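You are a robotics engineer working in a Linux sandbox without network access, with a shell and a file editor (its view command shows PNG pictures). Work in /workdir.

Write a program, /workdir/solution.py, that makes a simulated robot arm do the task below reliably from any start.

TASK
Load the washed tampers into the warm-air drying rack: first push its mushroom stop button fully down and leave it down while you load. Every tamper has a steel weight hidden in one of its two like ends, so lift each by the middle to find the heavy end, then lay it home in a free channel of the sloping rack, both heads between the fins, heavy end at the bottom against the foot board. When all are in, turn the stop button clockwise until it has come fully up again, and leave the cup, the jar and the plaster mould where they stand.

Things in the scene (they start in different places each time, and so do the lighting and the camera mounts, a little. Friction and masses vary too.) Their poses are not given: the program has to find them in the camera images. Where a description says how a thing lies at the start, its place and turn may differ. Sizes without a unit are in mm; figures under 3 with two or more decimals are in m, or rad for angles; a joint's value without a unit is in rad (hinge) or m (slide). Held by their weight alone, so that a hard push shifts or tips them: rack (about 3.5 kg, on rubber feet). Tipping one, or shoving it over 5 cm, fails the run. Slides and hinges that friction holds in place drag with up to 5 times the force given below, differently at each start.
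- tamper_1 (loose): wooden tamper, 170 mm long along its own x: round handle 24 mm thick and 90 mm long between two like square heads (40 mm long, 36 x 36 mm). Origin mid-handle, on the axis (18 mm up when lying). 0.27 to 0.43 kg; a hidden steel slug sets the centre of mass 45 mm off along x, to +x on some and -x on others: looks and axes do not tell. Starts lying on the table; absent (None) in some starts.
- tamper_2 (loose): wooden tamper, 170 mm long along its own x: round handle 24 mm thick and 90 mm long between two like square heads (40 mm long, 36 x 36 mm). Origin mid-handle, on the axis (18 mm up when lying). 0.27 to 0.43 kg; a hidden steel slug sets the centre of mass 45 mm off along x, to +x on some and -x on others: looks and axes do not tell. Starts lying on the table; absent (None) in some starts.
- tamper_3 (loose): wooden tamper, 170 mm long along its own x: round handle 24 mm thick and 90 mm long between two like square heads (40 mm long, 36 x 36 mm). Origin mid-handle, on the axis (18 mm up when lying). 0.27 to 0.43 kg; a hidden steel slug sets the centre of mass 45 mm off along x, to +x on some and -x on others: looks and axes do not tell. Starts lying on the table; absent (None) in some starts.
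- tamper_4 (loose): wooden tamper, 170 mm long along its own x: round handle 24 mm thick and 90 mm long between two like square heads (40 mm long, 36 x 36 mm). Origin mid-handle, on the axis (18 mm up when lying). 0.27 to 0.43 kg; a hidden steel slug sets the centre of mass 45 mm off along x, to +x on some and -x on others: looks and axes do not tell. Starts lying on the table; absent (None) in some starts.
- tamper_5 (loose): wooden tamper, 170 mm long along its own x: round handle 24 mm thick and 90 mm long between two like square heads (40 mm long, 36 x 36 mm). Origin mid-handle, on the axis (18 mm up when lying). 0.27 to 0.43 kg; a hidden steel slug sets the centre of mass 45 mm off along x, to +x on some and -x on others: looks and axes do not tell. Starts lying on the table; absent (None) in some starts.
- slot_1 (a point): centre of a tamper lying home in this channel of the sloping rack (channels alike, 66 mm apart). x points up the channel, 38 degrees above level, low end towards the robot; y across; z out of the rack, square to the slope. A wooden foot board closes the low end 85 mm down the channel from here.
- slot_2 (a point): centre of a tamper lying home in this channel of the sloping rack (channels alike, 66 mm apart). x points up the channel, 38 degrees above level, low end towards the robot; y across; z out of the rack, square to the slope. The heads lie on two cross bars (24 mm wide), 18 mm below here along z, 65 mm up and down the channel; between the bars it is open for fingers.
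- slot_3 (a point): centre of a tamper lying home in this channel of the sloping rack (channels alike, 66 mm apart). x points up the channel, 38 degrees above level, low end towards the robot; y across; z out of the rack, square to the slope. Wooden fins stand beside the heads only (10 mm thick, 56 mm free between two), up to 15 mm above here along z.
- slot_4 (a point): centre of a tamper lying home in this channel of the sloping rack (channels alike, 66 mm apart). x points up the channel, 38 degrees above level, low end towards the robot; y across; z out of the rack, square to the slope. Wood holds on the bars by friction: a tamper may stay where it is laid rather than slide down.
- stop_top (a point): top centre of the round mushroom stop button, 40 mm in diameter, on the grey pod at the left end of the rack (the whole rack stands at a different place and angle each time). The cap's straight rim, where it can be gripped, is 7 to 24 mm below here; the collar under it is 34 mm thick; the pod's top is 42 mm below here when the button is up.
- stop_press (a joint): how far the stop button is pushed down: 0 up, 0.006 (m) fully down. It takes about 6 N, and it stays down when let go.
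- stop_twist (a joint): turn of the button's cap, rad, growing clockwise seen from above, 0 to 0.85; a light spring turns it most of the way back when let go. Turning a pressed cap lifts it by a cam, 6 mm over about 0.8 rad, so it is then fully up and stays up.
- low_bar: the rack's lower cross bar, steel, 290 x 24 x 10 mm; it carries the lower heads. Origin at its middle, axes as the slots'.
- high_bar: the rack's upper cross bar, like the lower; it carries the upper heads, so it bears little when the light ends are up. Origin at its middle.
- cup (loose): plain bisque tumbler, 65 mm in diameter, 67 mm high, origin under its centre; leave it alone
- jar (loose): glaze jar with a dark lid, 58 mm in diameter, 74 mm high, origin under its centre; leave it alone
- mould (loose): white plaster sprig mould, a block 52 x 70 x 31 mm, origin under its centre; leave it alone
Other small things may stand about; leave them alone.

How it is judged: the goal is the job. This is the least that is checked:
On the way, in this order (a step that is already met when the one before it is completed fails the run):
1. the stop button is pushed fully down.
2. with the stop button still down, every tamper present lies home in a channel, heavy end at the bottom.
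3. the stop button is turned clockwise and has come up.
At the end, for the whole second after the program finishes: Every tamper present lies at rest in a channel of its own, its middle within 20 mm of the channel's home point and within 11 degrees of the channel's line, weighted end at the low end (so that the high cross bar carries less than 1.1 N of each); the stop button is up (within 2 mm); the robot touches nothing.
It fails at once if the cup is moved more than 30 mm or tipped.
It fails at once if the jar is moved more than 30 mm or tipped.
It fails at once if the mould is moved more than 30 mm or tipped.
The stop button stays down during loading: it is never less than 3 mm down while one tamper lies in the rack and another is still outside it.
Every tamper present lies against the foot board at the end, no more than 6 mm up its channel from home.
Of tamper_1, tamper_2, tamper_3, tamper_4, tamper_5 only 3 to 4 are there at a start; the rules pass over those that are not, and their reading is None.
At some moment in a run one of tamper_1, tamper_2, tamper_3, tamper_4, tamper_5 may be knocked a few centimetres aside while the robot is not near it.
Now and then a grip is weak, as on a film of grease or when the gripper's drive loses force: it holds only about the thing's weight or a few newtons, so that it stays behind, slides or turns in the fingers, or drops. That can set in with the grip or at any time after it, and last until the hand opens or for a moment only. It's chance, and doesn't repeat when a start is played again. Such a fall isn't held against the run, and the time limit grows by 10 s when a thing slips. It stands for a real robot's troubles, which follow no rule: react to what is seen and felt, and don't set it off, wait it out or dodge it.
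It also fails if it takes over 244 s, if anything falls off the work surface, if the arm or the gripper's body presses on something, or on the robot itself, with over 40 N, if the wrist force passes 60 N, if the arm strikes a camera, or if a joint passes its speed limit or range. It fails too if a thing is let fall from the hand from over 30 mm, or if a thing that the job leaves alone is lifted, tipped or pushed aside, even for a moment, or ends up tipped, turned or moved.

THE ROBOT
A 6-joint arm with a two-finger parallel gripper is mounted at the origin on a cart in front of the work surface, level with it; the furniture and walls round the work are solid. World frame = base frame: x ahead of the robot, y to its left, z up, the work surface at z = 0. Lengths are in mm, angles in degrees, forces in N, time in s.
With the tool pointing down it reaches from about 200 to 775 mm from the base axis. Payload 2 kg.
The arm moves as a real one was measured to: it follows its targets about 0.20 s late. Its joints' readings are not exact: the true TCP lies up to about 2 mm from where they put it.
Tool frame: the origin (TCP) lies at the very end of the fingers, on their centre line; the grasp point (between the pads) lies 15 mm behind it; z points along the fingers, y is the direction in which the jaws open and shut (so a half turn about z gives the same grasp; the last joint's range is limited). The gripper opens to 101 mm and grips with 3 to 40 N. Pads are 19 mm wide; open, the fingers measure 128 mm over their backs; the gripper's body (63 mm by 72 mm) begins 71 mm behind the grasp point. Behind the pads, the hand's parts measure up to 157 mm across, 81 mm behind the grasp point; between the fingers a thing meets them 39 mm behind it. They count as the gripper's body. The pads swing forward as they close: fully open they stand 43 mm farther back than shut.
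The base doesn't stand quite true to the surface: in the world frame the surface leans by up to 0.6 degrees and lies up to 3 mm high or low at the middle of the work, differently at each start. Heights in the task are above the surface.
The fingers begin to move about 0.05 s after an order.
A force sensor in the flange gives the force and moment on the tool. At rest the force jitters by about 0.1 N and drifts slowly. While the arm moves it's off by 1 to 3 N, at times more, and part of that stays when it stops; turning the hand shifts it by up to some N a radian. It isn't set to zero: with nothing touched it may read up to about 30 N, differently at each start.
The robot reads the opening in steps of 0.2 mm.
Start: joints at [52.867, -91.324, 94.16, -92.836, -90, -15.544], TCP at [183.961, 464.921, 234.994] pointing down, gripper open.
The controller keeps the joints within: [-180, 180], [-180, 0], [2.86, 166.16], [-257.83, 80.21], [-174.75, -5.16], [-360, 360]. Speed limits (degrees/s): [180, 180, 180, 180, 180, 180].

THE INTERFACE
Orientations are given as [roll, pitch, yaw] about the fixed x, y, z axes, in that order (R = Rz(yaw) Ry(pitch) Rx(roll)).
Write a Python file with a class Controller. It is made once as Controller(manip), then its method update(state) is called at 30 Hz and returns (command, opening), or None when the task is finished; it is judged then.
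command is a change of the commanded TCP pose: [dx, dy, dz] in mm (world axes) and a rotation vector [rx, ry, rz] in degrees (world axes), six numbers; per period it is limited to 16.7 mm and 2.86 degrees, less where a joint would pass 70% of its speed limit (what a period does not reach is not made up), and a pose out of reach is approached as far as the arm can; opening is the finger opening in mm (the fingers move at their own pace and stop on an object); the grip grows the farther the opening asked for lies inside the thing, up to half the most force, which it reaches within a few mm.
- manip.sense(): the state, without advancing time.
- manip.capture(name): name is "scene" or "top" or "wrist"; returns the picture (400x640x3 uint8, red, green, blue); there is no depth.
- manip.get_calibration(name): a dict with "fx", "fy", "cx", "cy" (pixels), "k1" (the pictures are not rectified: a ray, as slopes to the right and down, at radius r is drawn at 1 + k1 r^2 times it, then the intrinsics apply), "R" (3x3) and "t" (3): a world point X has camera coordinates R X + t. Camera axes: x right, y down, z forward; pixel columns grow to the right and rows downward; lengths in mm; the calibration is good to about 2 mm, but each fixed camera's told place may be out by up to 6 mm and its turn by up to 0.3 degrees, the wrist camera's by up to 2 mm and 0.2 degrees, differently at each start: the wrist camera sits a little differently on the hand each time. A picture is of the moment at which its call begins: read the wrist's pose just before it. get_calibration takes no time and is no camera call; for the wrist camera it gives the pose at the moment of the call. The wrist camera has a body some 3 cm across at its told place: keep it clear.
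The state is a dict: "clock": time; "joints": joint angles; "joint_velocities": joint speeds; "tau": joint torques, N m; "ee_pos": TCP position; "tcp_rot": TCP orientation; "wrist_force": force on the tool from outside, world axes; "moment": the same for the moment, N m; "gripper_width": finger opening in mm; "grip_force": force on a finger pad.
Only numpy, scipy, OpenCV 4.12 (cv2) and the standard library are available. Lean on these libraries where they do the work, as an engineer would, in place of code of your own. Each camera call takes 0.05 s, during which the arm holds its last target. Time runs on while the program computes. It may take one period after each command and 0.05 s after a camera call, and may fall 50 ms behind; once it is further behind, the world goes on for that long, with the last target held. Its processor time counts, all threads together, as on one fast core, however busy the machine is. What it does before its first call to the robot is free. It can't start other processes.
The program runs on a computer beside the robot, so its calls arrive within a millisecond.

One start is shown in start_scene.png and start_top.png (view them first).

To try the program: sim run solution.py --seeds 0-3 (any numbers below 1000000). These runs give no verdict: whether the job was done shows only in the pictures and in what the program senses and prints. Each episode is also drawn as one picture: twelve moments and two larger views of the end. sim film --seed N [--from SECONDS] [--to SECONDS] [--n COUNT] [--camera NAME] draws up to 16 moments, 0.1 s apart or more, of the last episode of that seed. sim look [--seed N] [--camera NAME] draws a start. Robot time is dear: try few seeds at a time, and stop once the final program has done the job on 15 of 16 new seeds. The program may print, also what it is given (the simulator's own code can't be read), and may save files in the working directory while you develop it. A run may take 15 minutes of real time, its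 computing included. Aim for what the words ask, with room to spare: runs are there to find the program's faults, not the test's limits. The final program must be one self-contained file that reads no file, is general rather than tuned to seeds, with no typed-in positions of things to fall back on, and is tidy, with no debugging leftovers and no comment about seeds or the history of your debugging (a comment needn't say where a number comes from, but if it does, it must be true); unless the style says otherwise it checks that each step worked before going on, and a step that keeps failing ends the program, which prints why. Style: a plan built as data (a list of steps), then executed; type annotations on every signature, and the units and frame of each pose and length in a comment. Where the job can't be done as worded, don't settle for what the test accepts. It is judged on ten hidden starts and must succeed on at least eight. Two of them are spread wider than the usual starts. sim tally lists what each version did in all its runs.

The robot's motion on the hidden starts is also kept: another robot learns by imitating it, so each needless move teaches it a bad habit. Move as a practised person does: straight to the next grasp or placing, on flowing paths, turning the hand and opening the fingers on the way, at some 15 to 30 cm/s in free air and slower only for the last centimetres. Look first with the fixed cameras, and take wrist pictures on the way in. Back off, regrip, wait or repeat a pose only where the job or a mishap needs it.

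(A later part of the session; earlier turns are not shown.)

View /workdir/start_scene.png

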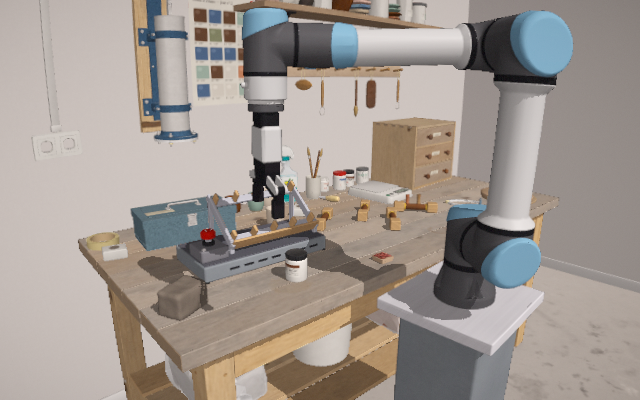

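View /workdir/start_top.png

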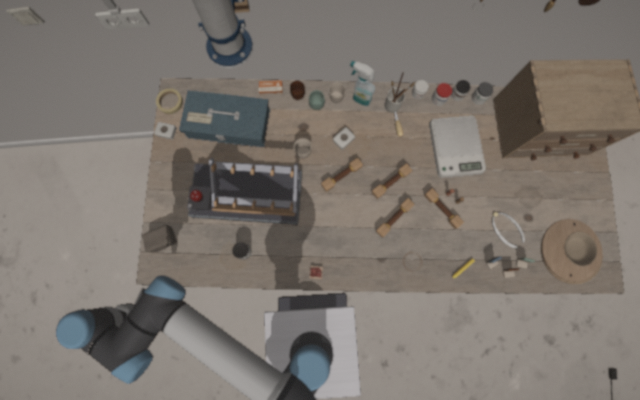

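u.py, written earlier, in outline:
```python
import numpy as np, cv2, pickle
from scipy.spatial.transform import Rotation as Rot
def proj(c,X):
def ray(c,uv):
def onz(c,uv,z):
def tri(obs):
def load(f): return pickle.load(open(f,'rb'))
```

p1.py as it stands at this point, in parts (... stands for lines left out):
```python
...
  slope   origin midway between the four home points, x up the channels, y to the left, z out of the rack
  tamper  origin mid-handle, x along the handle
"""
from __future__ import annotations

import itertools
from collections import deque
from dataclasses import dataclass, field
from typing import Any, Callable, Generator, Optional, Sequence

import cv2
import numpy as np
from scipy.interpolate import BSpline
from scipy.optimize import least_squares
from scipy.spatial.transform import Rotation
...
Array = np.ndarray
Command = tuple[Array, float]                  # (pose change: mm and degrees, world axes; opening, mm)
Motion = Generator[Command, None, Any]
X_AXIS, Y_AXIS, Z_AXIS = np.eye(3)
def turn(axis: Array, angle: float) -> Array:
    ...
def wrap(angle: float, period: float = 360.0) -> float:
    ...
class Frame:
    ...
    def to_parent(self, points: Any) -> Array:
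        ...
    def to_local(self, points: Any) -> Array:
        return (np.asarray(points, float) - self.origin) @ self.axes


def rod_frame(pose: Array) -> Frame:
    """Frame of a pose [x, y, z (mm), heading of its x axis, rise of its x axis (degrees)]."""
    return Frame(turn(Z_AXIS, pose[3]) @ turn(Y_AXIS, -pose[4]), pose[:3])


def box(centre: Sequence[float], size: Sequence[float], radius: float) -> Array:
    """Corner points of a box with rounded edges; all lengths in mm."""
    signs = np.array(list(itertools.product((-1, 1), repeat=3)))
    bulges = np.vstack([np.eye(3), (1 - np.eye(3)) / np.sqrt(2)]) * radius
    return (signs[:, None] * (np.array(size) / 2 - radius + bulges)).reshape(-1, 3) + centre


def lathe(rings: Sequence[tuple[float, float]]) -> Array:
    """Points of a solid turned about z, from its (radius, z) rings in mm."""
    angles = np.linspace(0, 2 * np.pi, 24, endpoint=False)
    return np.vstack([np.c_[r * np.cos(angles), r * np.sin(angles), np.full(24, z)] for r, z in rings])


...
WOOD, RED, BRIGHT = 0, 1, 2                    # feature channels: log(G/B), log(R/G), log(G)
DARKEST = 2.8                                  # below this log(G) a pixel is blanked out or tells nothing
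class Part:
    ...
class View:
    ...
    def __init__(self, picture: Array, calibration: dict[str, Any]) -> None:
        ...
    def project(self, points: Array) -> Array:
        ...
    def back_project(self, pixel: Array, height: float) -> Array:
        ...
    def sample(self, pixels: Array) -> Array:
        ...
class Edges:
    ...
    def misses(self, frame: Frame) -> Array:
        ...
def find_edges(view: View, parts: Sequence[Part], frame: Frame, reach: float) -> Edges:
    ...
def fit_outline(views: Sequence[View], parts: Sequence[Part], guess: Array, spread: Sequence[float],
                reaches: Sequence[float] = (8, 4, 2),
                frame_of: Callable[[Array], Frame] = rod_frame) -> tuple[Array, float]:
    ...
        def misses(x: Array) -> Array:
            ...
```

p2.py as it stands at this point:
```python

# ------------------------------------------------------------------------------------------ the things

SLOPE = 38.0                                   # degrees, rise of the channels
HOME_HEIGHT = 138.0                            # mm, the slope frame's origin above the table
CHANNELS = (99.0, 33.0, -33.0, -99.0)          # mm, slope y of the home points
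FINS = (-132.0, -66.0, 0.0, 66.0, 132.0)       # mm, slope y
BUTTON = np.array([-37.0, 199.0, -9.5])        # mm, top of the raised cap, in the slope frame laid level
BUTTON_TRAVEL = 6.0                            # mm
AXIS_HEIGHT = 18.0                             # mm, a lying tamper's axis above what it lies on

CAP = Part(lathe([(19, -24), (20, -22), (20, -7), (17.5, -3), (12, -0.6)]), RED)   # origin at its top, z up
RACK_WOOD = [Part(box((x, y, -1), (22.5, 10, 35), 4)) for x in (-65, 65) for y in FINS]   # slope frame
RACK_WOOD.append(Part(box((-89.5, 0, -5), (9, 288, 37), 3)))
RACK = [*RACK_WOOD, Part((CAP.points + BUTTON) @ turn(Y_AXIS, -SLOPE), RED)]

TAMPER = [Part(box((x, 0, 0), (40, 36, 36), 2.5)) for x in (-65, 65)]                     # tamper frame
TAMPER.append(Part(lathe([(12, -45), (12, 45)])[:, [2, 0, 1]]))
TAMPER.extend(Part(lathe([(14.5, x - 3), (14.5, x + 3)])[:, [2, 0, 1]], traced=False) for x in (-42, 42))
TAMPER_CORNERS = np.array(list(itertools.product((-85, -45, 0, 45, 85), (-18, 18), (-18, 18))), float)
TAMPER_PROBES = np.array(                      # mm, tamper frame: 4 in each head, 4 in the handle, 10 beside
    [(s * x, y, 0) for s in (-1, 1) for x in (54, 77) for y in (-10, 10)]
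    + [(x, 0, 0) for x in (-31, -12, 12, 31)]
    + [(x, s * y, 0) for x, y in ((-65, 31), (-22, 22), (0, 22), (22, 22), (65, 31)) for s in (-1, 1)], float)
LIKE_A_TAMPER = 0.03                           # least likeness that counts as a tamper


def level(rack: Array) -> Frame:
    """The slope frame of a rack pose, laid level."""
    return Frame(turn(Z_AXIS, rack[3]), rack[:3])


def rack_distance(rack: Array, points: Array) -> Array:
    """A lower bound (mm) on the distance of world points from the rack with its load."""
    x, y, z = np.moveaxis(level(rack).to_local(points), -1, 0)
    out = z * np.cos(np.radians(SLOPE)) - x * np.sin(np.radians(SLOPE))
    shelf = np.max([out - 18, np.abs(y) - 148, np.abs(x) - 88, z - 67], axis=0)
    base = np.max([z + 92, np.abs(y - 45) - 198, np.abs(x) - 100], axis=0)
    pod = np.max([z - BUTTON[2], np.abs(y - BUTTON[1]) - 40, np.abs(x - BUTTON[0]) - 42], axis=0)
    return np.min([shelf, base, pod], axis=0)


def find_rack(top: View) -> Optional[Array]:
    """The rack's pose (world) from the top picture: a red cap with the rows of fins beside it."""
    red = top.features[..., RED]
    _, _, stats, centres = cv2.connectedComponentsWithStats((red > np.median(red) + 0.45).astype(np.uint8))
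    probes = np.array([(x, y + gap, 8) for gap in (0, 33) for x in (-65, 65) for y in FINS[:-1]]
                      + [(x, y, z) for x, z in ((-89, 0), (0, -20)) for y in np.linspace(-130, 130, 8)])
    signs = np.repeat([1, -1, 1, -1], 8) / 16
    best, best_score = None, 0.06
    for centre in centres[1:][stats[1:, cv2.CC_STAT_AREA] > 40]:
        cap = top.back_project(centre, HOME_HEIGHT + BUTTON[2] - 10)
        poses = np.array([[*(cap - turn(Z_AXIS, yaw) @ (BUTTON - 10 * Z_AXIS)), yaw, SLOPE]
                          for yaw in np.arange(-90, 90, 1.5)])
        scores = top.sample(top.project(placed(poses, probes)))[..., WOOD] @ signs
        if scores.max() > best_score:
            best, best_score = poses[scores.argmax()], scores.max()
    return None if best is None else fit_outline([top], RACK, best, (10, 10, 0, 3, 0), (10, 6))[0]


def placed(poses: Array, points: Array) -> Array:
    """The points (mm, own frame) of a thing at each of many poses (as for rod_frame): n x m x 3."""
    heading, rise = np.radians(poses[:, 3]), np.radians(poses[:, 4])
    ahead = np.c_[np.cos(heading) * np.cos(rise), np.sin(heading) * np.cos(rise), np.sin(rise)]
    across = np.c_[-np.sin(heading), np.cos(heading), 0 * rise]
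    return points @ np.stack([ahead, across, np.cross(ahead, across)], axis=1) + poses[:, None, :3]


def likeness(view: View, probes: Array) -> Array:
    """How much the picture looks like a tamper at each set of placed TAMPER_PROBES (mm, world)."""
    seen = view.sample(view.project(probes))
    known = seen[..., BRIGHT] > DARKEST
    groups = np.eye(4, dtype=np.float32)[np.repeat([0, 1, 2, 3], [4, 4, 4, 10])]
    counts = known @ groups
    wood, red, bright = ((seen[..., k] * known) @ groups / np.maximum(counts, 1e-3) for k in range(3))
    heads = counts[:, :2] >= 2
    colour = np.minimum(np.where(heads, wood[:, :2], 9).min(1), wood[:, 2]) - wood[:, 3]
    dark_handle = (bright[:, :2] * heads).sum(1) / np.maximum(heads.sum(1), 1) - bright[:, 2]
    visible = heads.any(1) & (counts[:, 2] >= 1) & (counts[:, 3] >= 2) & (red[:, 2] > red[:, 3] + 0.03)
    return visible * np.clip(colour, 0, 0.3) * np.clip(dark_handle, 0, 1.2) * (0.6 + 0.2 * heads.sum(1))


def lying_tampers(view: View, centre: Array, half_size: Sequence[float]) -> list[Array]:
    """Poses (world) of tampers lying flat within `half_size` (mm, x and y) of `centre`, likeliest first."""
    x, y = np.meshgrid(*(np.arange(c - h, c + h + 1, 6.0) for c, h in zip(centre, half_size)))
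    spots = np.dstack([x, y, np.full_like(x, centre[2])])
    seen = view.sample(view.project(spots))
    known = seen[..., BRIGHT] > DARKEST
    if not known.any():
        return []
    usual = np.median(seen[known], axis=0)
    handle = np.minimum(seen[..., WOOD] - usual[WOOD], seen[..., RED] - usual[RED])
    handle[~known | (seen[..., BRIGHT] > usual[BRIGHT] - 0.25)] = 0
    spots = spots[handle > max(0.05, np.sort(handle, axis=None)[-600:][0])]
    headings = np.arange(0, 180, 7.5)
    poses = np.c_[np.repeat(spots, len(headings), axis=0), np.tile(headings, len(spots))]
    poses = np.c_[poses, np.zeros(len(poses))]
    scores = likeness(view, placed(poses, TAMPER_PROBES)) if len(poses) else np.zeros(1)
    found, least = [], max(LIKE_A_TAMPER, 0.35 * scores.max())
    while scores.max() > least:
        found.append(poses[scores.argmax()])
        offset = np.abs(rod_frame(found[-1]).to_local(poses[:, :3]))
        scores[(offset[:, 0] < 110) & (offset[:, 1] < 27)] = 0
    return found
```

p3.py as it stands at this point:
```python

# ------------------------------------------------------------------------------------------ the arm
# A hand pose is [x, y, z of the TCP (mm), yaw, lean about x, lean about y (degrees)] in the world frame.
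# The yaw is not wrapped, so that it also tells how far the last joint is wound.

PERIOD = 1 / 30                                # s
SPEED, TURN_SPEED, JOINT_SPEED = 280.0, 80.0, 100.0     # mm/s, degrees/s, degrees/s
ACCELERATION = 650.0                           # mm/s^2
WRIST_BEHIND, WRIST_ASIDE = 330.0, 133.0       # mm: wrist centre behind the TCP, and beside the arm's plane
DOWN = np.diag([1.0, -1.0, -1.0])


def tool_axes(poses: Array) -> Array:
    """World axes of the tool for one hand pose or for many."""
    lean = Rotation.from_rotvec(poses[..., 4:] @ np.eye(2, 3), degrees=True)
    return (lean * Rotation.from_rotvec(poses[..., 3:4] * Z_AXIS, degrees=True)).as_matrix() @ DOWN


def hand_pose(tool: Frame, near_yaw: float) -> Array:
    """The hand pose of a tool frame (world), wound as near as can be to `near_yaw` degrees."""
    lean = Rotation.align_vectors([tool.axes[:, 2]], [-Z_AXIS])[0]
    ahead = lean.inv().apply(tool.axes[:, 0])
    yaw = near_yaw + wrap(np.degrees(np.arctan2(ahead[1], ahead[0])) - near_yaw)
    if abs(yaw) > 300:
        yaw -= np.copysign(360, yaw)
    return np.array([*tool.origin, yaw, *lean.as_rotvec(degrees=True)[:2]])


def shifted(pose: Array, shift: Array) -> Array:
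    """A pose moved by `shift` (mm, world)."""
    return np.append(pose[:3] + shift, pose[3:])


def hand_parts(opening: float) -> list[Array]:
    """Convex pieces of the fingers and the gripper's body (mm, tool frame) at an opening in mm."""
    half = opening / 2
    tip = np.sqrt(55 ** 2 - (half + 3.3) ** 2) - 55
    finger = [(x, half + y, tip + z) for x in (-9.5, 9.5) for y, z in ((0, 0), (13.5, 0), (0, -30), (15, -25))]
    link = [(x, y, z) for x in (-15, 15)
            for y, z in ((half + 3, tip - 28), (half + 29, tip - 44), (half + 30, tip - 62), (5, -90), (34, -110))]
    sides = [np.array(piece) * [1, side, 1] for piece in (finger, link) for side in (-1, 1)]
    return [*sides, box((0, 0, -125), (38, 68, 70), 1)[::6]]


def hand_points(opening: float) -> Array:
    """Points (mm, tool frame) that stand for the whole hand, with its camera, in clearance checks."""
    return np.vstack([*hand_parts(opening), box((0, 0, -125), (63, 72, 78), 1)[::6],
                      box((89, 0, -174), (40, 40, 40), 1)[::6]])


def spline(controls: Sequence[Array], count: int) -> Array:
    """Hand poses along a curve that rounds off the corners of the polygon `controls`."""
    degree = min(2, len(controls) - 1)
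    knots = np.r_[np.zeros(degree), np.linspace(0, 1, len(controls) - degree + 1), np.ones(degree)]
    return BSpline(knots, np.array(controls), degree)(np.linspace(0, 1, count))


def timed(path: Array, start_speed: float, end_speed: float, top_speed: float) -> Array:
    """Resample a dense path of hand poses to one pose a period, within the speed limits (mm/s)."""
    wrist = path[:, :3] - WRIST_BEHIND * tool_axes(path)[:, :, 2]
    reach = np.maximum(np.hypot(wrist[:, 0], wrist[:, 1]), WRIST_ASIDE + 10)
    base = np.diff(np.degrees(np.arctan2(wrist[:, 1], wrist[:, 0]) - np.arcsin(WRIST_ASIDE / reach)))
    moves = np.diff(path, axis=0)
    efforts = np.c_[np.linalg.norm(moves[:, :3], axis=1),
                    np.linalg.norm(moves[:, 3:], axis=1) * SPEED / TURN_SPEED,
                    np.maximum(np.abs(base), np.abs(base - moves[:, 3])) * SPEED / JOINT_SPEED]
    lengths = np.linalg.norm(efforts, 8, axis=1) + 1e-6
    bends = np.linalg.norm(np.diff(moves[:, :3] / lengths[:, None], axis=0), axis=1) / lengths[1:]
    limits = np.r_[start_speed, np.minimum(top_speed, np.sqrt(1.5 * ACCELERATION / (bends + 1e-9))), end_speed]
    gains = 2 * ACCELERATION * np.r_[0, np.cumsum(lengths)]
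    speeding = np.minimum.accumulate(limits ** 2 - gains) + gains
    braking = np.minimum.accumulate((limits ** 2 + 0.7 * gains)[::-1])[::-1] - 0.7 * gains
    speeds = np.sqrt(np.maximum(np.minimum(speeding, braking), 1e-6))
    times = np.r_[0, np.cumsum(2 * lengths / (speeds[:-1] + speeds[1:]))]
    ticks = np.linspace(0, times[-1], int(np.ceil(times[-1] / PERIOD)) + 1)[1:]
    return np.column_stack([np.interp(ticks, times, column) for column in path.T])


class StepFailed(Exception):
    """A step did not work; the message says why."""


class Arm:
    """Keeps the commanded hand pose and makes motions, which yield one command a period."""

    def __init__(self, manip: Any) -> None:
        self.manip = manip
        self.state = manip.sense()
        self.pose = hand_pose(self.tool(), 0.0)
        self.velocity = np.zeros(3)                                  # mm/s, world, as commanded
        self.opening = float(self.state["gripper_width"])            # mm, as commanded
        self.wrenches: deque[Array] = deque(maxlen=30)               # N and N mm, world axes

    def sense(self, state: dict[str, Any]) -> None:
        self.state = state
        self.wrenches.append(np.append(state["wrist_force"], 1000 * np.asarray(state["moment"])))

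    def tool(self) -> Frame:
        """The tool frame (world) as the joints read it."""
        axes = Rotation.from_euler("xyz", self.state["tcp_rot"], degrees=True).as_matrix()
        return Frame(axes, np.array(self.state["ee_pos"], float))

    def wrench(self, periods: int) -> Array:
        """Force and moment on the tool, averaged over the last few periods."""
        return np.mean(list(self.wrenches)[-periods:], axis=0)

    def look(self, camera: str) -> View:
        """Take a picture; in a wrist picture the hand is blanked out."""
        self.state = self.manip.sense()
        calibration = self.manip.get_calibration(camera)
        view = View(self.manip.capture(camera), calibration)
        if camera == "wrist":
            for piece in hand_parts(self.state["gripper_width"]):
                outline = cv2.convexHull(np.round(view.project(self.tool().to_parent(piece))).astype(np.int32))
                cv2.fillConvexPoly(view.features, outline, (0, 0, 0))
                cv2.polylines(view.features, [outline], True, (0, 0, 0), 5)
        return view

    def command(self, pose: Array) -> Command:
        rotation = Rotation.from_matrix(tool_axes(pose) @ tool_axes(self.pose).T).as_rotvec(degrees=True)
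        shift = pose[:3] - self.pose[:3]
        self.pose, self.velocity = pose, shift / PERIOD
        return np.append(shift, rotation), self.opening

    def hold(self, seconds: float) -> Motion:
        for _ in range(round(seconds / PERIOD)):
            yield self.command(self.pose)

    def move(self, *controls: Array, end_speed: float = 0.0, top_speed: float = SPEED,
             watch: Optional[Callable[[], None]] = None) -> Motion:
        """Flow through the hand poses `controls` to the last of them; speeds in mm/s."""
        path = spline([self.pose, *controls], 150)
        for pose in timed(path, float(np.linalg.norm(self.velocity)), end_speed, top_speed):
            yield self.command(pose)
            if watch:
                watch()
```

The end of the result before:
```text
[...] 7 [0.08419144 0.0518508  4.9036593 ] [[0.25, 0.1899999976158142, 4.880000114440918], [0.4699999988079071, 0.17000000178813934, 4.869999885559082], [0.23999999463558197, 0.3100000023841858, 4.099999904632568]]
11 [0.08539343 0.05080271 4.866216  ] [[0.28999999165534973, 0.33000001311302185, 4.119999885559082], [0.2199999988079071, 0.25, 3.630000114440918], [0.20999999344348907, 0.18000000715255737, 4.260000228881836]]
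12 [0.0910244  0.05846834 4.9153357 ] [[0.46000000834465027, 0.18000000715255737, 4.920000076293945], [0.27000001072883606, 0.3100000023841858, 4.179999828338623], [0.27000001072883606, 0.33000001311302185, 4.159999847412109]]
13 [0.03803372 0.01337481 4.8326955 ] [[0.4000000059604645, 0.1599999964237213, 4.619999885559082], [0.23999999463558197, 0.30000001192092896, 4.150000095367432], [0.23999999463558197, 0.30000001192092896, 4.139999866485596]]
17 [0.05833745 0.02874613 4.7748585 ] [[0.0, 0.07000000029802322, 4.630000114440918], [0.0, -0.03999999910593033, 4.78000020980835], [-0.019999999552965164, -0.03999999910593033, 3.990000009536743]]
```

```bash
cd /workdir; cat >> p2.py <<'E'

def loose_tampers(views: Sequence[View], centre: Array) -> list[Array]:
    """Poses (world) of tampers at any height and slant within 200 mm of `centre`, from two pictures."""
    x, y, z = np.meshgrid(*(np.arange(c - 200, c + 200, 7.0) for c in centre[:2]), np.arange(15, 220, 7.0))
    spots = np.stack([x, y, z], axis=-1).reshape(len(x), -1, 3)
    handle = np.ones(spots.shape[:2], bool)
    for view in views:
        seen = view.sample(view.project(spots))
        handle &= (seen[..., RED] > 0.22) & (seen[..., WOOD] > 0.14) & (seen[..., BRIGHT] < 4.5)
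    spots = spots[handle]
    if not len(spots):
        return []
    spots = np.random.default_rng(0).permutation(spots)[:900]
    slants = np.array(list(itertools.product(np.arange(0, 180, 10), np.arange(-60, 61, 15))))
    poses = np.c_[np.repeat(spots, len(slants), axis=0), np.tile(slants, (len(spots), 1))]
    poses = poses[poses[:, 2] - 85 * np.abs(np.sin(np.radians(poses[:, 4]))) > 5]
    scores = np.concatenate([np.min([likeness(view, placed(batch, TAMPER_PROBES)) for view in views], axis=0)
                             for batch in np.array_split(poses, 1 + len(poses) // 10000)])
    found = []
    while scores.max() > LIKE_A_TAMPER and len(found) < 8:
        near = np.flatnonzero(np.linalg.norm(poses[:, :3] - poses[scores.argmax(), :3], axis=1) < 25)
        fits = [fit_outline(views, TAMPER, poses[k], (12, 12, 12, 10, 15), (14, 8, 4, 2))
                for k in near[np.argsort(-scores[near])[:12:4]]]
        found.append(max(fits, key=lambda fit: fit[1]))
        scores[near] = 0
        if found[-1][1] > 0.4:
            offset = np.abs(rod_frame(found[-1][0]).to_local(poses[:, :3]))
            scores[(offset[:, 0] < 90) & (np.hypot(offset[:, 1], offset[:, 2]) < 25)] = 0
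    tampers: list[Array] = []
    for pose, share in sorted(found, key=lambda fit: -fit[1]):
        if share > 0.3 and all(apart(pose, other) > 25 for other in tampers):
            tampers.append(pose)
    return tampers


def apart(one: Array, other: Array) -> float:
    """How far (mm) the heads of two tamper poses lie from each other, either way round."""
    heads = placed(np.array([one, other]), np.array([-65 * X_AXIS, 65 * X_AXIS]))
    return float(min(np.linalg.norm(heads[0] - heads[1, ::way], axis=1).mean() for way in (1, -1)))


def lies_flat(tamper: Array) -> bool:
    return bool(abs(tamper[4]) < 7 and tamper[2] < AXIS_HEIGHT + 12)

E
python3 - <<'E'
s=open('/workdir/p1.py').read()
s=s.replace('''        return (np.asarray(points, float) - self.origin) @ self.axes
''','''        return (np.asarray(points, float) - self.origin) @ self.axes

    def __matmul__(self, child: Frame) -> Frame:
        return Frame(self.axes @ child.axes, self.to_parent(child.origin))

    def inverse(self) -> Frame:
        return Frame(self.axes.T, -self.origin @ self.axes)
''').replace('''def lathe(''','''def lattice(centre: Sequence[float], size: Sequence[float]) -> Array:
    """Points some 8 mm apart that fill a box; all lengths in mm."""
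    lines = [np.linspace(c - s / 2, c + s / 2, 2 + int(s // 10)) for c, s in zip(centre, size)]
    return np.array(list(itertools.product(*lines)))


def lathe(''')
open('/workdir/p1.py','w').write(s)
s=open('/workdir/p2.py').read()
s=s.replace('''TAMPER_PROBES = np''','''TAMPER_SOLID = np.vstack([lattice((x, 0, 0), (40, 36, 36)) for x in (-65, 65)] + [lattice((0, 0, 0), (90, 24, 17))])
TAMPER_PROBES = np''',1).replace('''
TAMPER = [''','''RACK_SOLID = np.vstack(                        # mm, slope frame: fins, bars, side rails, foot board, base top
    [lattice((x, y, -1), (22, 10, 33)) for x in (-65, 65) for y in FINS]
    + [lattice((x, 0, -23), (24, 290, 9)) for x in (-65, 65)]
    + [lattice((0, y, -12), (180, 8, 24)) for y in (-143, 143)]
    + [lattice((-89.5, 0, -5), (9, 288, 37)), lattice((0, 45, -92), (200, 396, 0))[::2] @ turn(Y_AXIS, -SLOPE)])

TAMPER = [''',1)
open('/workdir/p2.py','w').write(s)
s=open('/workdir/p3.py').read()
s=s.replace('''def spline(''','''def finger_room(tool: Frame, opening: float, obstacles: Array) -> float:
    """Least gap (mm) between world points and the hand as it comes in along its fingers to `tool`."""
    x, y, z = tool.to_local(obstacles).T
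    out = np.abs(y) - opening / 2
    gaps = [np.max([np.abs(x) - 9.5, -out, out - 13.5, z + 2], axis=0),              # fingers
            np.max([np.abs(x) - 15, out - 30, z + 36], axis=0),                      # their links
            np.max([np.abs(x) - 32, np.abs(y) - 45, z + 80], axis=0),                # body
            np.max([np.abs(x - 89) - 20, np.abs(y) - 20, z + 155], axis=0)]          # camera
    return float(np.min(gaps))


def spline(''')
s=s.replace('''             watch: Optional[Callable[[], None]] = None) -> Motion:
        """Flow through the hand poses `controls` to the last of them; speeds in mm/s."""
        path = spline([self.pose, *controls], 150)
        for pose in timed(path, float(np.linalg.norm(self.velocity)), end_speed, top_speed):
            yield self.command(pose)
            if watch:
                watch()
''','''             until: Callable[[], bool] = lambda: False) -> Motion:
        """Flow along the hand poses `controls` to the last (speeds in mm/s); False if `until` cut it short."""
        path = spline([self.pose, *controls], 150)
        for pose in timed(path, float(np.linalg.norm(self.velocity)), end_speed, top_speed):
            yield self.command(pose)
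            if until():
                return False
        return True

    def take_back_lead(self, direction: Array, extra: float) -> Motion:
        """Put the command where the hand has got to along `direction` (world), less `extra` mm."""
        lead = (self.pose[:3] - self.state["ee_pos"]) @ direction + extra
        for _ in range(parts := int(np.ceil(abs(lead) / 15))):
            yield self.command(shifted(self.pose, -direction * lead / parts))
        self.velocity = np.zeros(3)

    def feel(self, direction: Array, distance: float, force: float, rest: Array, ease: float) -> Motion:
        """Creep up to `distance` mm along `direction` (world) until `force` N more than `rest` resists.

        Then ease back by `ease` mm.  Tells whether anything was met.
        """
        for _ in range(round(distance / (FEELING_SPEED * PERIOD))):
            if (rest - self.wrench(1))[:3] @ direction > force:
                yield from self.take_back_lead(direction, ease)
                return True
            yield self.command(shifted(self.pose, direction * FEELING_SPEED * PERIOD))
        return False

    def come_in(self, *controls: Array, end_speed: float = 0.0, top_speed: float = SPEED,
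                until: Callable[[], bool] = lambda: False) -> Motion:
        """Like move, but back out at once if the hand runs into something."""
        direction = controls[-1][:3] - self.pose[:3]
        direction /= np.linalg.norm(direction)
        rest = self.wrench(3)

        def blocked() -> bool:
            return bool((rest - self.wrench(1))[:3] @ direction > 14) or until()

        if (yield from self.move(*controls, end_speed=end_speed, top_speed=top_speed, until=blocked)):
            return True
        yield from self.take_back_lead(direction, 8)
        return False

    def grip(self) -> Motion:
        """Shut the fingers as the hand comes to rest; gives the wrench just before they touch."""
        yield from self.hold(PERIOD)
        self.opening = 0.0
        yield from self.hold(4 * PERIOD)
        rest = self.wrench(5)
        for _ in range(20):
            width = self.state["gripper_width"]
            yield self.command(self.pose)
            if width - self.state["gripper_width"] < 0.5:
                break
        return rest

    def let_go(self, opening: float) -> Motion:
        self.opening = opening
        yield from self.hold(5 * PERIOD)
''').replace('''ACCELERATION = 650.0 ''','''FEELING_SPEED = 15.0                           # mm/s
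ACCELERATION = 650.0 ''')
open('/workdir/p3.py','w').write(s)
E
cat > p4.py <<'E'

# ------------------------------------------------------------------------------------------ the job
# A grip is how a tamper sits in the hand: [slide along its own axis, shift across the jaws, depth of its
# axis behind the TCP (mm), heading, rise of the end on the camera's side (degrees)].

GRIP_DEPTH = 14.0                              # mm, a gripped handle's axis behind the TCP
HANDLE_OPENING, CAP_OPENING = 42.0, 56.0       # mm
LOOK_HEIGHT = 125.0                            # mm above a grasp, where the wrist picture is taken
LIFT = 110.0                                   # mm, straight up before a tamper is carried sideways
HOVER = 50.0                                   # mm out of the rack, where a tamper starts straight in
PASSING_SPEED = 130.0                          # mm/s where one path flows into the next


def in_tool(grip: Array) -> Frame:
    """The tamper's frame in the tool frame."""
    axes = DOWN @ rod_frame(grip).axes
    return Frame(axes, axes[:, 0] * grip[0] + [0, grip[1], -grip[2]])


@dataclass
class Step:
    """One line of the plan: `action` is tried, up to `tries` times, until `done` holds."""
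    name: str
    action: Callable[[], Motion]
    done: Callable[[], bool]
    tries: int


class Job:
    """What is known of the scene, and the actions the plan is made of."""

    def __init__(self, arm: Arm) -> None:
        self.arm = arm
        top = arm.look("top")
        rack = find_rack(top)
        if rack is None:
            raise StepFailed("the rack is not to be seen")
        self.rack = rack                               # pose of the slope frame, world
        self.loaded: set[float] = set()                # channels (mm, slope y) with a tamper home
        self.lying = self.tampers_on_table(top)        # poses, world
        self.count = len(self.lying)
        if not 0 < self.count <= len(CHANNELS):
            raise StepFailed(f"{self.count} tampers seen for {len(CHANNELS)} channels")
        self.cleared: list[Array] = []                 # poses (world) that tampers were lifted from
        self.lost_near: Optional[Array] = None         # mm, world: where to search for a tamper gone astray
        self.held = np.zeros(5)                        # the grip on the tamper in the hand
        self.next_check = 0.0                          # s, when the grip is next looked at
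        self.cap_seen: Optional[Array] = None          # pose (world) of the raised cap as the scene camera has it
        self.pressed = self.released = False

    def plan(self) -> list[Step]:
        loads = [Step(f"load channel {CHANNELS.index(channel) + 1}", partial(self.load, channel),
                      partial(self.loaded.__contains__, channel), 6) for channel in CHANNELS[-self.count:]]
        return [Step("press the stop button", self.press, lambda: self.pressed, 3),
                *loads,
                Step("turn the stop button up", self.release, lambda: self.released, 4)]

    # ---- seeing

    def tampers_on_table(self, top: View) -> list[Array]:
        """Poses (world) of the tampers within the arm's reach, from the top picture."""
        poses = lying_tampers(top, np.array([500, 0, AXIS_HEIGHT + 4]), (330, 660))
        return [shifted(pose, -4 * Z_AXIS) for pose in poses if rack_distance(self.rack, pose[:3]) > 0]

    def home(self, channel: float) -> Array:
        """Pose (world) of a tamper lying home in a channel."""
        return np.append(rod_frame(self.rack).to_parent([0, channel, 0]), self.rack[3:])

    def refit_rack(self, view: View, in_front: Sequence[Frame]) -> None:
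        """Refine the rack's pose from a wrist picture in which tampers (world frames) hide part of it."""
        slope = rod_frame(self.rack)
        frames = [*in_front, *(rod_frame(self.home(channel)) for channel in self.loaded)]
        hiding = [Part(slope.to_local(frame.to_parent(part.points)), traced=False)
                  for frame in frames for part in TAMPER[:3]]
        rack, share = fit_outline([view], RACK_WOOD + hiding, self.rack, (3, 3, 2, 0.5, 0), (7, 3))
        if share > 0.3:
            self.rack = rack

    def cap_depth(self) -> Optional[float]:
        """How far (mm) the cap is below where the scene camera first saw it; None if it is hidden."""
        view = self.arm.look("scene")
        if self.cap_seen is None:
            guess = np.array([*level(self.rack).to_parent(BUTTON), 0, 0])
            cap, share = fit_outline([view], [CAP], guess, (10, 10, 10, 0, 0), (18, 8, 4))
            self.cap_seen = cap if share > 0.7 else None
            return None
        cap, share = fit_outline([view], [CAP], self.cap_seen, (0.7, 0.7, 6, 0, 0), (10, 5, 4))
        return float(self.cap_seen[2] - cap[2]) if share > 0.7 else None

    def holds_handle(self) -> bool:
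        return bool(self.arm.state["gripper_width"] > 15)

    def measure_grip(self, view: View, guesses: Sequence[Array]) -> tuple[Array, float]:
        """The grip that best fits a wrist picture, and the share of the outline that confirms it."""
        tool, best = self.arm.tool(), (guesses[0], 0.0)
        for guess in guesses:
            fit = fit_outline([view], TAMPER, guess, (4, 2, 2, 0, 12), (8, 4, 2), lambda grip: tool @ in_tool(grip))
            best = max(best, fit, key=lambda pair: pair[1])
            if best[1] > 0.7:
                break
        return best

    def grip_kept(self, view: View) -> bool:
        """Whether the tamper still sits much as it did; notes how it sits now."""
        grip, share = self.measure_grip(view, [self.held])
        if share < 0.25 or abs(grip[0]) > 15 or abs(grip[4]) > 50:
            return False
        self.held = grip
        return True

    def slipping(self) -> bool:
        """Watch a carried tamper: by the fingers' width all the time, by the wrist camera now and then."""
        if not self.holds_handle():
            return True
        if self.arm.state["clock"] < self.next_check:
            return False
        self.next_check = self.arm.state["clock"] + 0.8
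        return not self.grip_kept(self.arm.look("wrist"))

    # ---- moving about

    def travel(self, goal: Array, arrive: Array = Z_AXIS, load: Optional[Array] = None,
               end_speed: float = PASSING_SPEED, until: Callable[[], bool] = lambda: False) -> Motion:
        """Go to the hand pose `goal` on the lowest arc that clears the rack, coming in against `arrive`.

        `load` holds points (mm, tool frame) of a carried tamper.
        """
        arm = self.arm
        points = hand_points(max(arm.opening, 24.0))
        if load is not None:
            points = np.vstack([points, load])
        speed = np.linalg.norm(arm.velocity)
        leave = arm.velocity / speed if speed > 30 and arm.velocity[2] > 0 else Z_AXIS
        for out, back in sorted(itertools.product((30, 70, 110, 160, 220, 300), repeat=2), key=sum):
            controls = [shifted(arm.pose, leave * out), shifted(goal, arrive * back), goal]
            path = spline([arm.pose, *controls], 40)
            swept = points @ tool_axes(path).transpose(0, 2, 1) + path[:, None, :3]
            gaps = rack_distance(self.rack, swept).min(1)
            from_ends = np.linalg.norm(path[:, None, :3] - path[[0, -1], :3], axis=2)
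            if np.all(gaps > np.minimum(22, (gaps[[0, -1]] - 2 + 0.15 * from_ends).min(1))):
                break
        return (yield from arm.move(*controls, end_speed=end_speed, until=until))

    def brake(self) -> Motion:
        velocity = self.arm.velocity
        for share in (0.8, 0.6, 0.4, 0.2, 0.0):
            yield self.arm.command(shifted(self.arm.pose, velocity * share * PERIOD))

    # ---- the stop button

    def press(self) -> Motion:
        """Push the cap down with the shut fingers until it bottoms; find the rack exactly on the way in."""
        arm = self.arm
        arm.opening = 0.0
        above = np.array([*level(self.rack).to_parent(BUTTON + 80 * Z_AXIS), self.rack[3] + 25, 0, 0])
        side = arm.pose[:3] - above[:3]
        yield from arm.move(shifted(above, 0.2 * side + 40 * Z_AXIS), above, end_speed=90)
        rack, share = fit_outline([arm.look("wrist")], RACK, self.rack, (10, 10, 4, 3, 0), (18, 8, 4, 2))
        if share < 0.3:
            raise StepFailed("the wrist camera does not find the rack")
        self.rack = rack
        cap = np.append(level(rack).to_parent(BUTTON), above[3:])
        yield from arm.move(shifted(cap, 50 * Z_AXIS), shifted(cap, 35 * Z_AXIS), end_speed=90)
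        self.cap_depth()
        yield from arm.move(shifted(cap, 4 * Z_AXIS), end_speed=FEELING_SPEED)
        rest, touch, drag, bottomed = arm.wrench(5), None, 0.0, False
        while arm.pose[2] > cap[2] - 22 and not bottomed:
            yield arm.command(shifted(arm.pose, -Z_AXIS * FEELING_SPEED * PERIOD))
            force, height = (arm.wrench(1) - rest)[2], arm.state["ee_pos"][2]
            if touch is None and force > 3:
                touch = height
            if touch is None or touch - height < BUTTON_TRAVEL - 1:
                drag = force
            bottomed = force > min(drag + 5, 34)
        yield from arm.take_back_lead(-Z_AXIS, 0)
        yield from arm.move(shifted(cap, 40 * Z_AXIS), end_speed=PASSING_SPEED)
        depth = self.cap_depth()
        if not bottomed or (depth is not None and depth < 4):
            yield from self.brake()
            raise StepFailed("the button did not go fully down")
        self.pressed = True

    def release(self) -> Motion:
        """Grip the cap's rim and turn it clockwise to its end stop, giving way as the cam lifts it."""
        arm = self.arm
        arm.opening = CAP_OPENING
        yaw = arm.pose[3] + wrap(self.rack[3] + 115 - arm.pose[3], 180)   # keeps the fingers off the side rail
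        cap = np.array([*level(self.rack).to_parent(BUTTON - BUTTON_TRAVEL * Z_AXIS), yaw, 0, 0])
        yield from self.travel(shifted(cap, 35 * Z_AXIS), end_speed=90)
        seen, share = fit_outline([arm.look("wrist")], [CAP], cap * [1, 1, 1, 0, 0, 0], (5, 5, 0, 0, 0, 0))
        if share > 0.4:
            cap[:2] = seen[:2]
        turned = stopped = False
        if (yield from arm.come_in(shifted(cap, 10 * Z_AXIS), shifted(cap, -24 * Z_AXIS))):
            axes = arm.tool().axes
            rest = (yield from arm.grip())
            for tick in range(1, 50):
                angle = yaw - arm.pose[3]
                torque = (arm.wrench(2) - rest)[5]
                stopped = angle > 45 and torque > 400
                if stopped or angle > 68:
                    break
                push = arm.wrench(2)[:3] - arm.tool().axes @ axes.T @ rest[:3]
                step = min(0.4 * tick, 1.7)
                rise = step * BUTTON_TRAVEL / 50 if 4 < angle < 52 else 0.0
                yield arm.command(arm.pose + np.r_[0.012 * push + rise * Z_AXIS, -step, 0, 0])
            turned = True
            yield from arm.let_go(CAP_OPENING)
        yield from arm.move(shifted(arm.pose, 75 * Z_AXIS))
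        yield from arm.hold(0.2)
        depth = self.cap_depth()
        self.released = turned and (stopped if depth is None else depth < (3.0 if stopped else 1.2))
        if not self.released:
            raise StepFailed("the button has not come up")

    # ---- the tampers

    def load(self, channel: float) -> Motion:
        """Fetch a tamper from the table, weigh its ends and lay it home in `channel`."""
        if self.lost_near is not None:
            yield from self.search()
        heavy = yield from self.pick(self.next_tamper())
        yield from self.carry(channel, heavy)
        yield from self.lay(channel, heavy)

    def next_tamper(self) -> Array:
        """Look over the table anew and choose the tamper nearest the rack that leaves room for the fingers."""
        seen = self.tampers_on_table(self.arm.look("top"))
        hidden = [pose for pose in self.lying if all(apart(pose, other) > 40 for other in seen)]
        self.lying = seen + hidden[:max(0, self.count - len(self.loaded) - len(seen))]
        if not self.lying:
            self.lost_near = np.mean(self.cleared, axis=0)[:3]
            raise StepFailed("no tamper is to be seen on the table")
        nearest = sorted(seen or self.lying, key=lambda pose: np.linalg.norm(pose[:2] - self.rack[:2]))
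        return next((pose for pose in nearest if self.grasp_for(pose)[2]), nearest[0])

    def grasp_for(self, tamper: Array) -> tuple[Array, float, bool]:
        """Hand pose and opening (mm) that clear the neighbours, and whether it is a plain, square grasp."""
        others = [pose for pose in self.lying + [self.home(c) for c in self.loaded] if apart(pose, tamper) > 25]
        obstacles = np.vstack([rod_frame(self.rack).to_parent(RACK_SOLID),
                               *(rod_frame(pose).to_parent(TAMPER_SOLID) for pose in others)])
        obstacles = obstacles[np.linalg.norm(obstacles - tamper[:3], axis=1) < 230]
        flat = lies_flat(tamper)
        frame = rod_frame(tamper * [1, 1, 1, 1, not flat])
        upright = 0 if flat else np.clip(tamper[4], -25, 25)
        first = 0 if abs(wrap(tamper[3] - self.arm.pose[3])) < 90 else 180
        best = (-np.inf, self.arm.pose, 0.0, False)
        for roll, along, flip, opening in itertools.product(
                (0, 20, -20), (0, 10, -10, 22, -22), (first, first + 180), (HANDLE_OPENING, 33.0)):
            axes = frame.axes @ turn(X_AXIS, roll) @ turn(Y_AXIS, upright) @ turn(Z_AXIS, flip) @ DOWN
            depth = GRIP_DEPTH if flat and not roll else 10.0
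            tool = Frame(axes, frame.to_parent([along, 0, 0]) + depth * axes[:, 2])
            room = finger_room(tool, opening, obstacles) if len(obstacles) else np.inf
            if room - 0.1 * abs(roll) > best[0]:
                plain = flat and roll == 0 and abs(along) <= 10 and room > 0
                best = (room - 0.1 * abs(roll), hand_pose(tool, self.arm.pose[3]), opening, plain)
            if room > 3:
                break
        return best[1:]

    def seize(self, grasp: Array, opening: float) -> Motion:
        """Come in along the fingers to the hand pose `grasp` and shut them; gives the wrench at rest."""
        arm = self.arm
        arm.opening = opening
        back = -tool_axes(grasp)[:, 2]
        if not (yield from arm.come_in(shifted(grasp, 85 * back), shifted(grasp, 50 * back), grasp, top_speed=200)):
            yield from arm.move(shifted(grasp, LOOK_HEIGHT * back))
            self.lost_near = grasp[:3]
            raise StepFailed("the fingers met something on the way in")
        rest = yield from arm.grip()
        if not 18 < arm.state["gripper_width"] < 31:
            yield from arm.let_go(opening)
            yield from arm.move(shifted(grasp, LOOK_HEIGHT * back))
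            self.lost_near = grasp[:3]
            raise StepFailed("the fingers did not close on a handle")
        return rest

    def pick(self, tamper: Array) -> Motion:
        """Lift a lying tamper by the middle; gives +1 if its heavy end is on the camera's side, else -1."""
        arm = self.arm
        arm.opening = HANDLE_OPENING
        yield from self.travel(shifted(self.grasp_for(tamper)[0], LOOK_HEIGHT * Z_AXIS))
        view = arm.look("wrist")
        expected = tamper
        self.lying = [pose for pose in self.lying if pose is not expected]
        nearby = lying_tampers(view, expected[:3], (80, 80))
        tamper = min(nearby, key=partial(apart, expected), default=expected)
        tamper, share = fit_outline([view], TAMPER, tamper, (8, 8, 4, 6, 1.5), (10, 5, 2))
        if share < 0.35 or not lies_flat(tamper):
            self.lost_near = expected[:3]
            yield from self.brake()
            raise StepFailed("the tamper is not lying where it was seen")
        grasp, opening, plain = self.grasp_for(tamper)
        if not plain and self.cleared:
            yield from self.brake()
            yield from self.move_to_clear_place(tamper)
            raise StepFailed("the tamper had to be moved clear first")
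        rest = yield from self.seize(grasp, opening)
        self.cleared.append(tamper)
        yield from arm.move(shifted(grasp, LIFT * Z_AXIS), end_speed=PASSING_SPEED, top_speed=200)

        moment = (np.median(list(arm.wrenches)[-9:], axis=0) - rest)[3:] @ arm.tool().axes[:, 1]   # N mm
        heavy = -1 if moment > 0 else 1
        along = (tamper[:3] - grasp[:3]) @ arm.tool().axes[:, 0]
        self.held = np.array([along, 0, GRIP_DEPTH, 0, -heavy * 30.0])
        if self.holds_handle():
            guesses = [np.array([along, 0, GRIP_DEPTH, 0, -heavy * sag]) for sag in (8.0, 22.0, 36.0)]
            self.held, share = self.measure_grip(arm.look("wrist"), guesses)
            sag = -heavy * self.held[4]
            if share > 0.4 and abs(moment) > 50 and -6 < sag < 48 and abs(self.held[0]) < 15:
                return heavy
        yield from self.recover(heavy)
        raise StepFailed("the tamper slipped as it was lifted")

    def in_channel(self, channel: float, heavy: int, up: float, out: float) -> Array:
        """The hand pose that holds the tamper `up` the channel and `out` of the rack (mm) from home."""
        tamper = rod_frame(self.rack) @ Frame(turn(Z_AXIS, 90 + 90 * heavy), np.array([up, channel, out]))
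        return hand_pose(tamper @ in_tool(self.held).inverse(), self.arm.pose[3])

    def carry(self, channel: float, heavy: int) -> Motion:
        """Bring the tamper over its channel, heavy end down the slope, and look at both once more."""
        arm = self.arm
        self.next_check = arm.state["clock"] + 0.8
        arrived = yield from self.travel(self.in_channel(channel, heavy, 8, HOVER), rod_frame(self.rack).axes[:, 2],
                                         in_tool(self.held).to_parent(TAMPER_CORNERS), 90, self.slipping)
        if arrived:
            view = arm.look("wrist")
            if self.holds_handle() and self.grip_kept(view):
                self.refit_rack(view, [arm.tool() @ in_tool(self.held)])
                return
        yield from self.recover(heavy)
        raise StepFailed("the tamper slipped on the way")

    def lay(self, channel: float, heavy: int) -> Motion:
        """Lower the tamper on to the bars, slide it against the foot board, let go and check it."""
        arm = self.arm
        lowered = yield from arm.come_in(self.in_channel(channel, heavy, 8, 30), self.in_channel(channel, heavy, 8, 4),
                                         end_speed=FEELING_SPEED, until=lambda: not self.holds_handle())
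        if not lowered and self.holds_handle():
            yield from self.recover(heavy)
            raise StepFailed("the tamper met something on the way into its channel")
        for attempt in range(3):
            up, _, out = rod_frame(self.rack).axes.T
            if lowered:
                rest = arm.wrench(6)
                if attempt == 0:
                    yield from arm.feel(-out, 14, 7, rest, 0.8)
                yield from arm.feel(-up, 20, 6, rest, -0.3)
            yield from arm.let_go(HANDLE_OPENING - 4)
            yield from arm.move(shifted(arm.pose, 55 * out), end_speed=PASSING_SPEED)
            offset = self.seat_of(channel)
            if offset is not None and offset < 4:
                self.loaded.add(channel)
                return
            yield from self.brake()
            if offset is None:
                break
            self.held = np.array([0, 0, 10, 0, 0])
            yield from self.seize(self.in_channel(channel, heavy, offset, 0), HANDLE_OPENING - 4)
            lowered = yield from arm.move(self.in_channel(channel, heavy, min(offset, 8), 1), top_speed=40)
        self.lost_near = self.home(channel)[:3]
        raise StepFailed("the tamper does not lie home")

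    def seat_of(self, channel: float) -> Optional[float]:
        """How far (mm) up from home a tamper lies in a channel; None if none lies properly in it."""
        view = self.arm.look("wrist")
        self.refit_rack(view, [rod_frame(self.home(channel))])
        slope = rod_frame(self.rack)
        for up in (0.0, 12.0, 24.0):
            seat, share = fit_outline([view], TAMPER, np.array([up, channel, 0, 0, 0]), (5, 5, 1, 3, 1), (8, 4, 2),
                                      lambda pose: slope @ rod_frame(pose))
            if share > 0.4 and abs(seat[1] - channel) < 12 and abs(seat[2]) < 6 and abs(seat[4]) < 6:
                return float(seat[0])
        return None

    # ---- mishaps

    def recover(self, heavy: int) -> Motion:
        """After a slip: put the tamper back on the table if it still hangs in the fingers."""
        arm = self.arm
        yield from self.brake()
        if self.holds_handle():
            guesses = [np.array([heavy * slide, 0, GRIP_DEPTH - 4, 0, -heavy * sag])
                       for slide in (0.0, 14.0, 28.0) for sag in (10.0, 25.0, 40.0, 55.0, 70.0)]
            grip, share = self.measure_grip(arm.look("wrist"), guesses)
            self.held = grip if share > 0.35 else guesses[-1]
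            yield from self.set_down(self.cleared[-1])
        else:
            self.lost_near = arm.tool().origin
            arm.opening = HANDLE_OPENING

    def set_down(self, place: Array) -> Motion:
        """Lay the held tamper at the pose `place` (world): its low end first, then pivoting it level."""
        arm = self.arm
        slide, depth, rise = self.held[[0, 2, 4]]
        yaw = arm.pose[3] + wrap(place[3] - arm.pose[3], 180)
        way = turn(Z_AXIS, yaw)[:, 0] * (-1 if rise > 0 else 1)         # world, towards the low end
        lever = 85 + (-slide if rise > 0 else slide)                    # mm from the fingers to that end

        def hand(sag: float, clear: float) -> Array:
            cos, sin = np.cos(np.radians(sag)), np.sin(np.radians(sag))
            height = lever * sin + AXIS_HEIGHT * (cos - 1) - depth + clear
            return np.array([*(place[:3] + way * (85 - lever * cos + AXIS_HEIGHT * sin) + height * Z_AXIS), yaw, 0, 0])

        def dropped() -> bool:
            return not self.holds_handle()

        sag = abs(rise)
        if np.linalg.norm(arm.pose[:2] - place[:2]) > 40 or arm.pose[2] < place[2] + 60:
            yield from self.travel(hand(sag, 70), load=in_tool(self.held).to_parent(TAMPER_CORNERS), until=dropped)
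        if not dropped():
            yield from arm.move(hand(sag, 30), hand(sag, 8), end_speed=50, until=dropped)
        rest = arm.wrench(6)
        if not dropped():
            yield from arm.come_in(hand(sag, 0), hand(sag / 2, 0), hand(0, 6), end_speed=FEELING_SPEED,
                                   top_speed=70, until=dropped)
        if dropped():
            yield from self.brake()
            self.lost_near = arm.tool().origin
        else:
            yield from arm.feel(-Z_AXIS, arm.pose[2] - place[2] + AXIS_HEIGHT + 3, 9, rest, 0)
            self.lying.append(place)
        yield from arm.let_go(HANDLE_OPENING)
        if arm.pose[2] < LOOK_HEIGHT:
            yield from arm.move(shifted(arm.pose, (LOOK_HEIGHT - arm.pose[2]) * Z_AXIS))

    def move_to_clear_place(self, tamper: Array) -> Motion:
        """Take up a tamper that lies awkwardly and put it where another was lifted from."""
        arm = self.arm
        grasp, opening, _ = self.grasp_for(tamper)
        back = -tool_axes(grasp)[:, 2]
        arm.opening = opening
        yield from self.travel(shifted(grasp, LOOK_HEIGHT * back), back)
        yield from self.seize(grasp, opening)
        yield from arm.move(shifted(grasp, 40 * back), shifted(grasp, 40 * back + 90 * Z_AXIS), top_speed=120)
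        self.lying = [pose for pose in self.lying if apart(pose, tamper) > 25]
        yield from arm.move(arm.pose * [1, 1, 1, 1, 0, 0])
        yield from arm.hold(0.2)
        guesses = [np.array([slide, 0, 10, 0, rise]) for slide in (0.0, 20.0, -20.0) for rise in range(-60, 61, 15)]
        self.held = self.measure_grip(arm.look("wrist"), guesses)[0]
        yield from self.set_down(max(self.cleared, key=lambda place: min(
            [np.linalg.norm(place[:2] - pose[:2]) for pose in self.lying + [tamper]] + [250.0])))

    def search(self) -> Motion:
        """Find a tamper that went astray; if it does not lie flat on the table, move it there."""
        arm = self.arm
        arm.opening = 70.0
        centre = self.lost_near
        by_rack = rack_distance(self.rack, np.append(centre[:2], 60)) < 120
        yaw = arm.pose[3] + wrap(self.rack[3] - arm.pose[3], 180) if by_rack else arm.pose[3]
        ahead, aside, _ = turn(Z_AXIS, yaw).T
        pose = np.array([*centre[:2], 290 if by_rack else 190, yaw, 0, 0])
        views = []
        for shift in (-30 * ahead - 50 * aside, -30 * ahead + 50 * aside):
            goal = shifted(pose, shift)
            goal[:2] *= min(1.0, 720 / np.linalg.norm(goal[:2]))
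            yield from (arm.move(goal) if views else self.travel(goal, end_speed=0))
            yield from arm.hold(0.2)
            views.append(arm.look("wrist"))
        self.lost_near = None
        found = loose_tampers(views, centre)
        astray = [pose for pose in found if not lies_flat(pose)]
        for channel in sorted(self.loaded):
            home = self.home(channel)
            if fit_outline(views, TAMPER, home, (2, 5, 1, 3, 1), (8, 4, 2))[1] > 0.3:
                astray = [pose for pose in astray if apart(pose, home) > 30]
            elif any(15 < apart(pose, home) < 60 for pose in astray) and len(astray) >= len(self.loaded) + 1:
                self.loaded.remove(channel)
        self.lying = ([pose for pose in found if lies_flat(pose)]
                      + [pose for pose in self.lying if all(apart(pose, other) > 40 for other in found)])
        for tamper in sorted(astray, key=lambda pose: -pose[2]):
            if self.cleared:
                yield from self.move_to_clear_place(tamper)


class Controller:
    """Makes the plan from the first picture and works through it, one command a period."""

    def __init__(self, manip: Any) -> None:
        self.arm = Arm(manip)
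        self.motion = self.run()

    def update(self, state: dict[str, Any]) -> Optional[Command]:
        self.arm.sense(state)
        return next(self.motion, None)

    def run(self) -> Motion:
        try:
            plan = Job(self.arm).plan()
        except StepFailed as failure:
            print(f"stopped before moving: {failure}")
            return
        while step := next((step for step in plan if not step.done()), None):
            if step.tries == 0:
                print(f"stopped: '{step.name}' keeps failing")
                return
            step.tries -= 1
            try:
                yield from step.action()
            except StepFailed as failure:
                print(f"{self.arm.state['clock']:.1f} s, {step.name}: {failure}")
        print("all tampers are loaded and the stop button is up")
E
sed -i 's/^from dataclasses import dataclass, field/from dataclasses import dataclass\nfrom functools import partial/' p1.py
cat > dbg.py <<'E'

import pickle, time, functools
LOG={'log':[],'pics':[],'ev':[]}
class Spy:
    def __init__(s,m): s.m=m
    def sense(s): return s.m.sense()
    def get_calibration(s,n): return s.m.get_calibration(n)
    def capture(s,n):
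        st=s.m.sense();c=s.m.get_calibration(n);im=s.m.capture(n);LOG['pics'].append((im,c,st,n));return im
def fmt(r):
    if isinstance(r,(tuple,list)): return '('+', '.join(map(fmt,r))+')'
    if isinstance(r,np.ndarray): return str(r.round(1).tolist())
    return '%.2f'%r if isinstance(r,float) else str(r)
def ev(*a): LOG['ev'].append('%.1f '%(LOG['log'][-1]['clock'] if LOG['log'] else 0)+' '.join(map(fmt,a)))
def spy(c,n,gen=False):
    f=getattr(c,n) if c else globals()[n]
    def w(*a,**k):
        r=f(*a,**k);ev(n,r);return r
    def g(*a,**k):
        ev('>'+n);r=yield from f(*a,**k);ev('<'+n,r);return r
    if c: setattr(c,n,g if gen else w)
    else: globals()[n]=w
for n in ('cap_depth','measure_grip','seat_of','next_tamper'): spy(Job,n)
for n in ('press','release','pick','carry','lay','recover','set_down','search','move_to_clear_place'): spy(Job,n,True)
spy(Arm,'feel',True);spy(None,'fit_outline');spy(None,'loose_tampers');spy(None,'find_rack')
_C=Controller
class Controller(_C):
    def __init__(s,m): super().__init__(Spy(m)); s.key=None
    def dump(s): pickle.dump(LOG,open('/workdir/data/run_%s.pk'%s.key,'wb'))
    def update(s,st):
        LOG['log'].append(dict(st,p=s.arm.pose.copy(),o=s.arm.opening))
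        if s.key is None: s.key='%d'%(abs(st['wrist_force'][0])*1000); print('key',s.key)
        t=time.process_time()
        try: r=super().update(st)
        except Exception: s.dump(); raise
        LOG['log'][-1]['cpu']=time.process_time()-t
        if r is None: s.dump()
        return r if r is None or 'HACK' not in globals() else HACK(s,st,r)
E
cat > mk.sh <<'E'
cat p1.py p2.py p3.py p4.py > solution.py; cat solution.py dbg.py $1 > x.py
E
cat > sh.py <<'E'
from u import *
import sys
L=load(f'data/run_{sys.argv[1]}.pk');log=L['log'];a,b=(map(float,sys.argv[2:4]) if len(sys.argv)>2 else (0,999))
print('\n'.join(e for e in L['ev'] if a<=float(e.split()[0])<=b))
log=[l for l in log if a<=l['clock']<=b];g=lambda k:np.array([l.get(k,0) for l in log]);t=g('clock')
R=Rot.from_euler('xyz',g('tcp_rot'),degrees=True)
v=np.linalg.norm(np.gradient(g('ee_pos'),t,axis=0),axis=1)
plot([('Ftool',t,R.inv().apply(g('wrist_force'))),('Mtool',t,R.inv().apply(g('moment'))),('speed',t,v),('z',t,np.c_[g('ee_pos')[:,2],g('p')[:,2]]),('w',t,np.c_[g('gripper_width'),g('o'),g('grip_force')].clip(0,60)),('jv',t,g('joint_velocities')),('dt',t[1:],np.diff(t))],H=190)
P=[p for p in L['pics'] if a<=p[2]['clock']<=b and (p[3]=='wrist' or len(sys.argv)>2)][:35]
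I=[cv2.putText(p[0][...,::-1].copy(),'%.1f'%p[2]['clock'],(5,30),0,1,(0,0,255),2) for p in P];n=5 if len(I)>12 else 3;I+=[I[0]*0]*(-len(I)%n)
cv2.imwrite('m2.png',cv2.resize(np.vstack([np.hstack(I[k:k+n]) for k in range(0,len(I),n)]),None,fx=3/n,fy=3/n,interpolation=3))
E
sh mk.sh; sim run x.py --seeds 0 | tee o.txt; python3 sh.py $(grep -o 'key [0-9]*' o.txt | cut -c5-)
```

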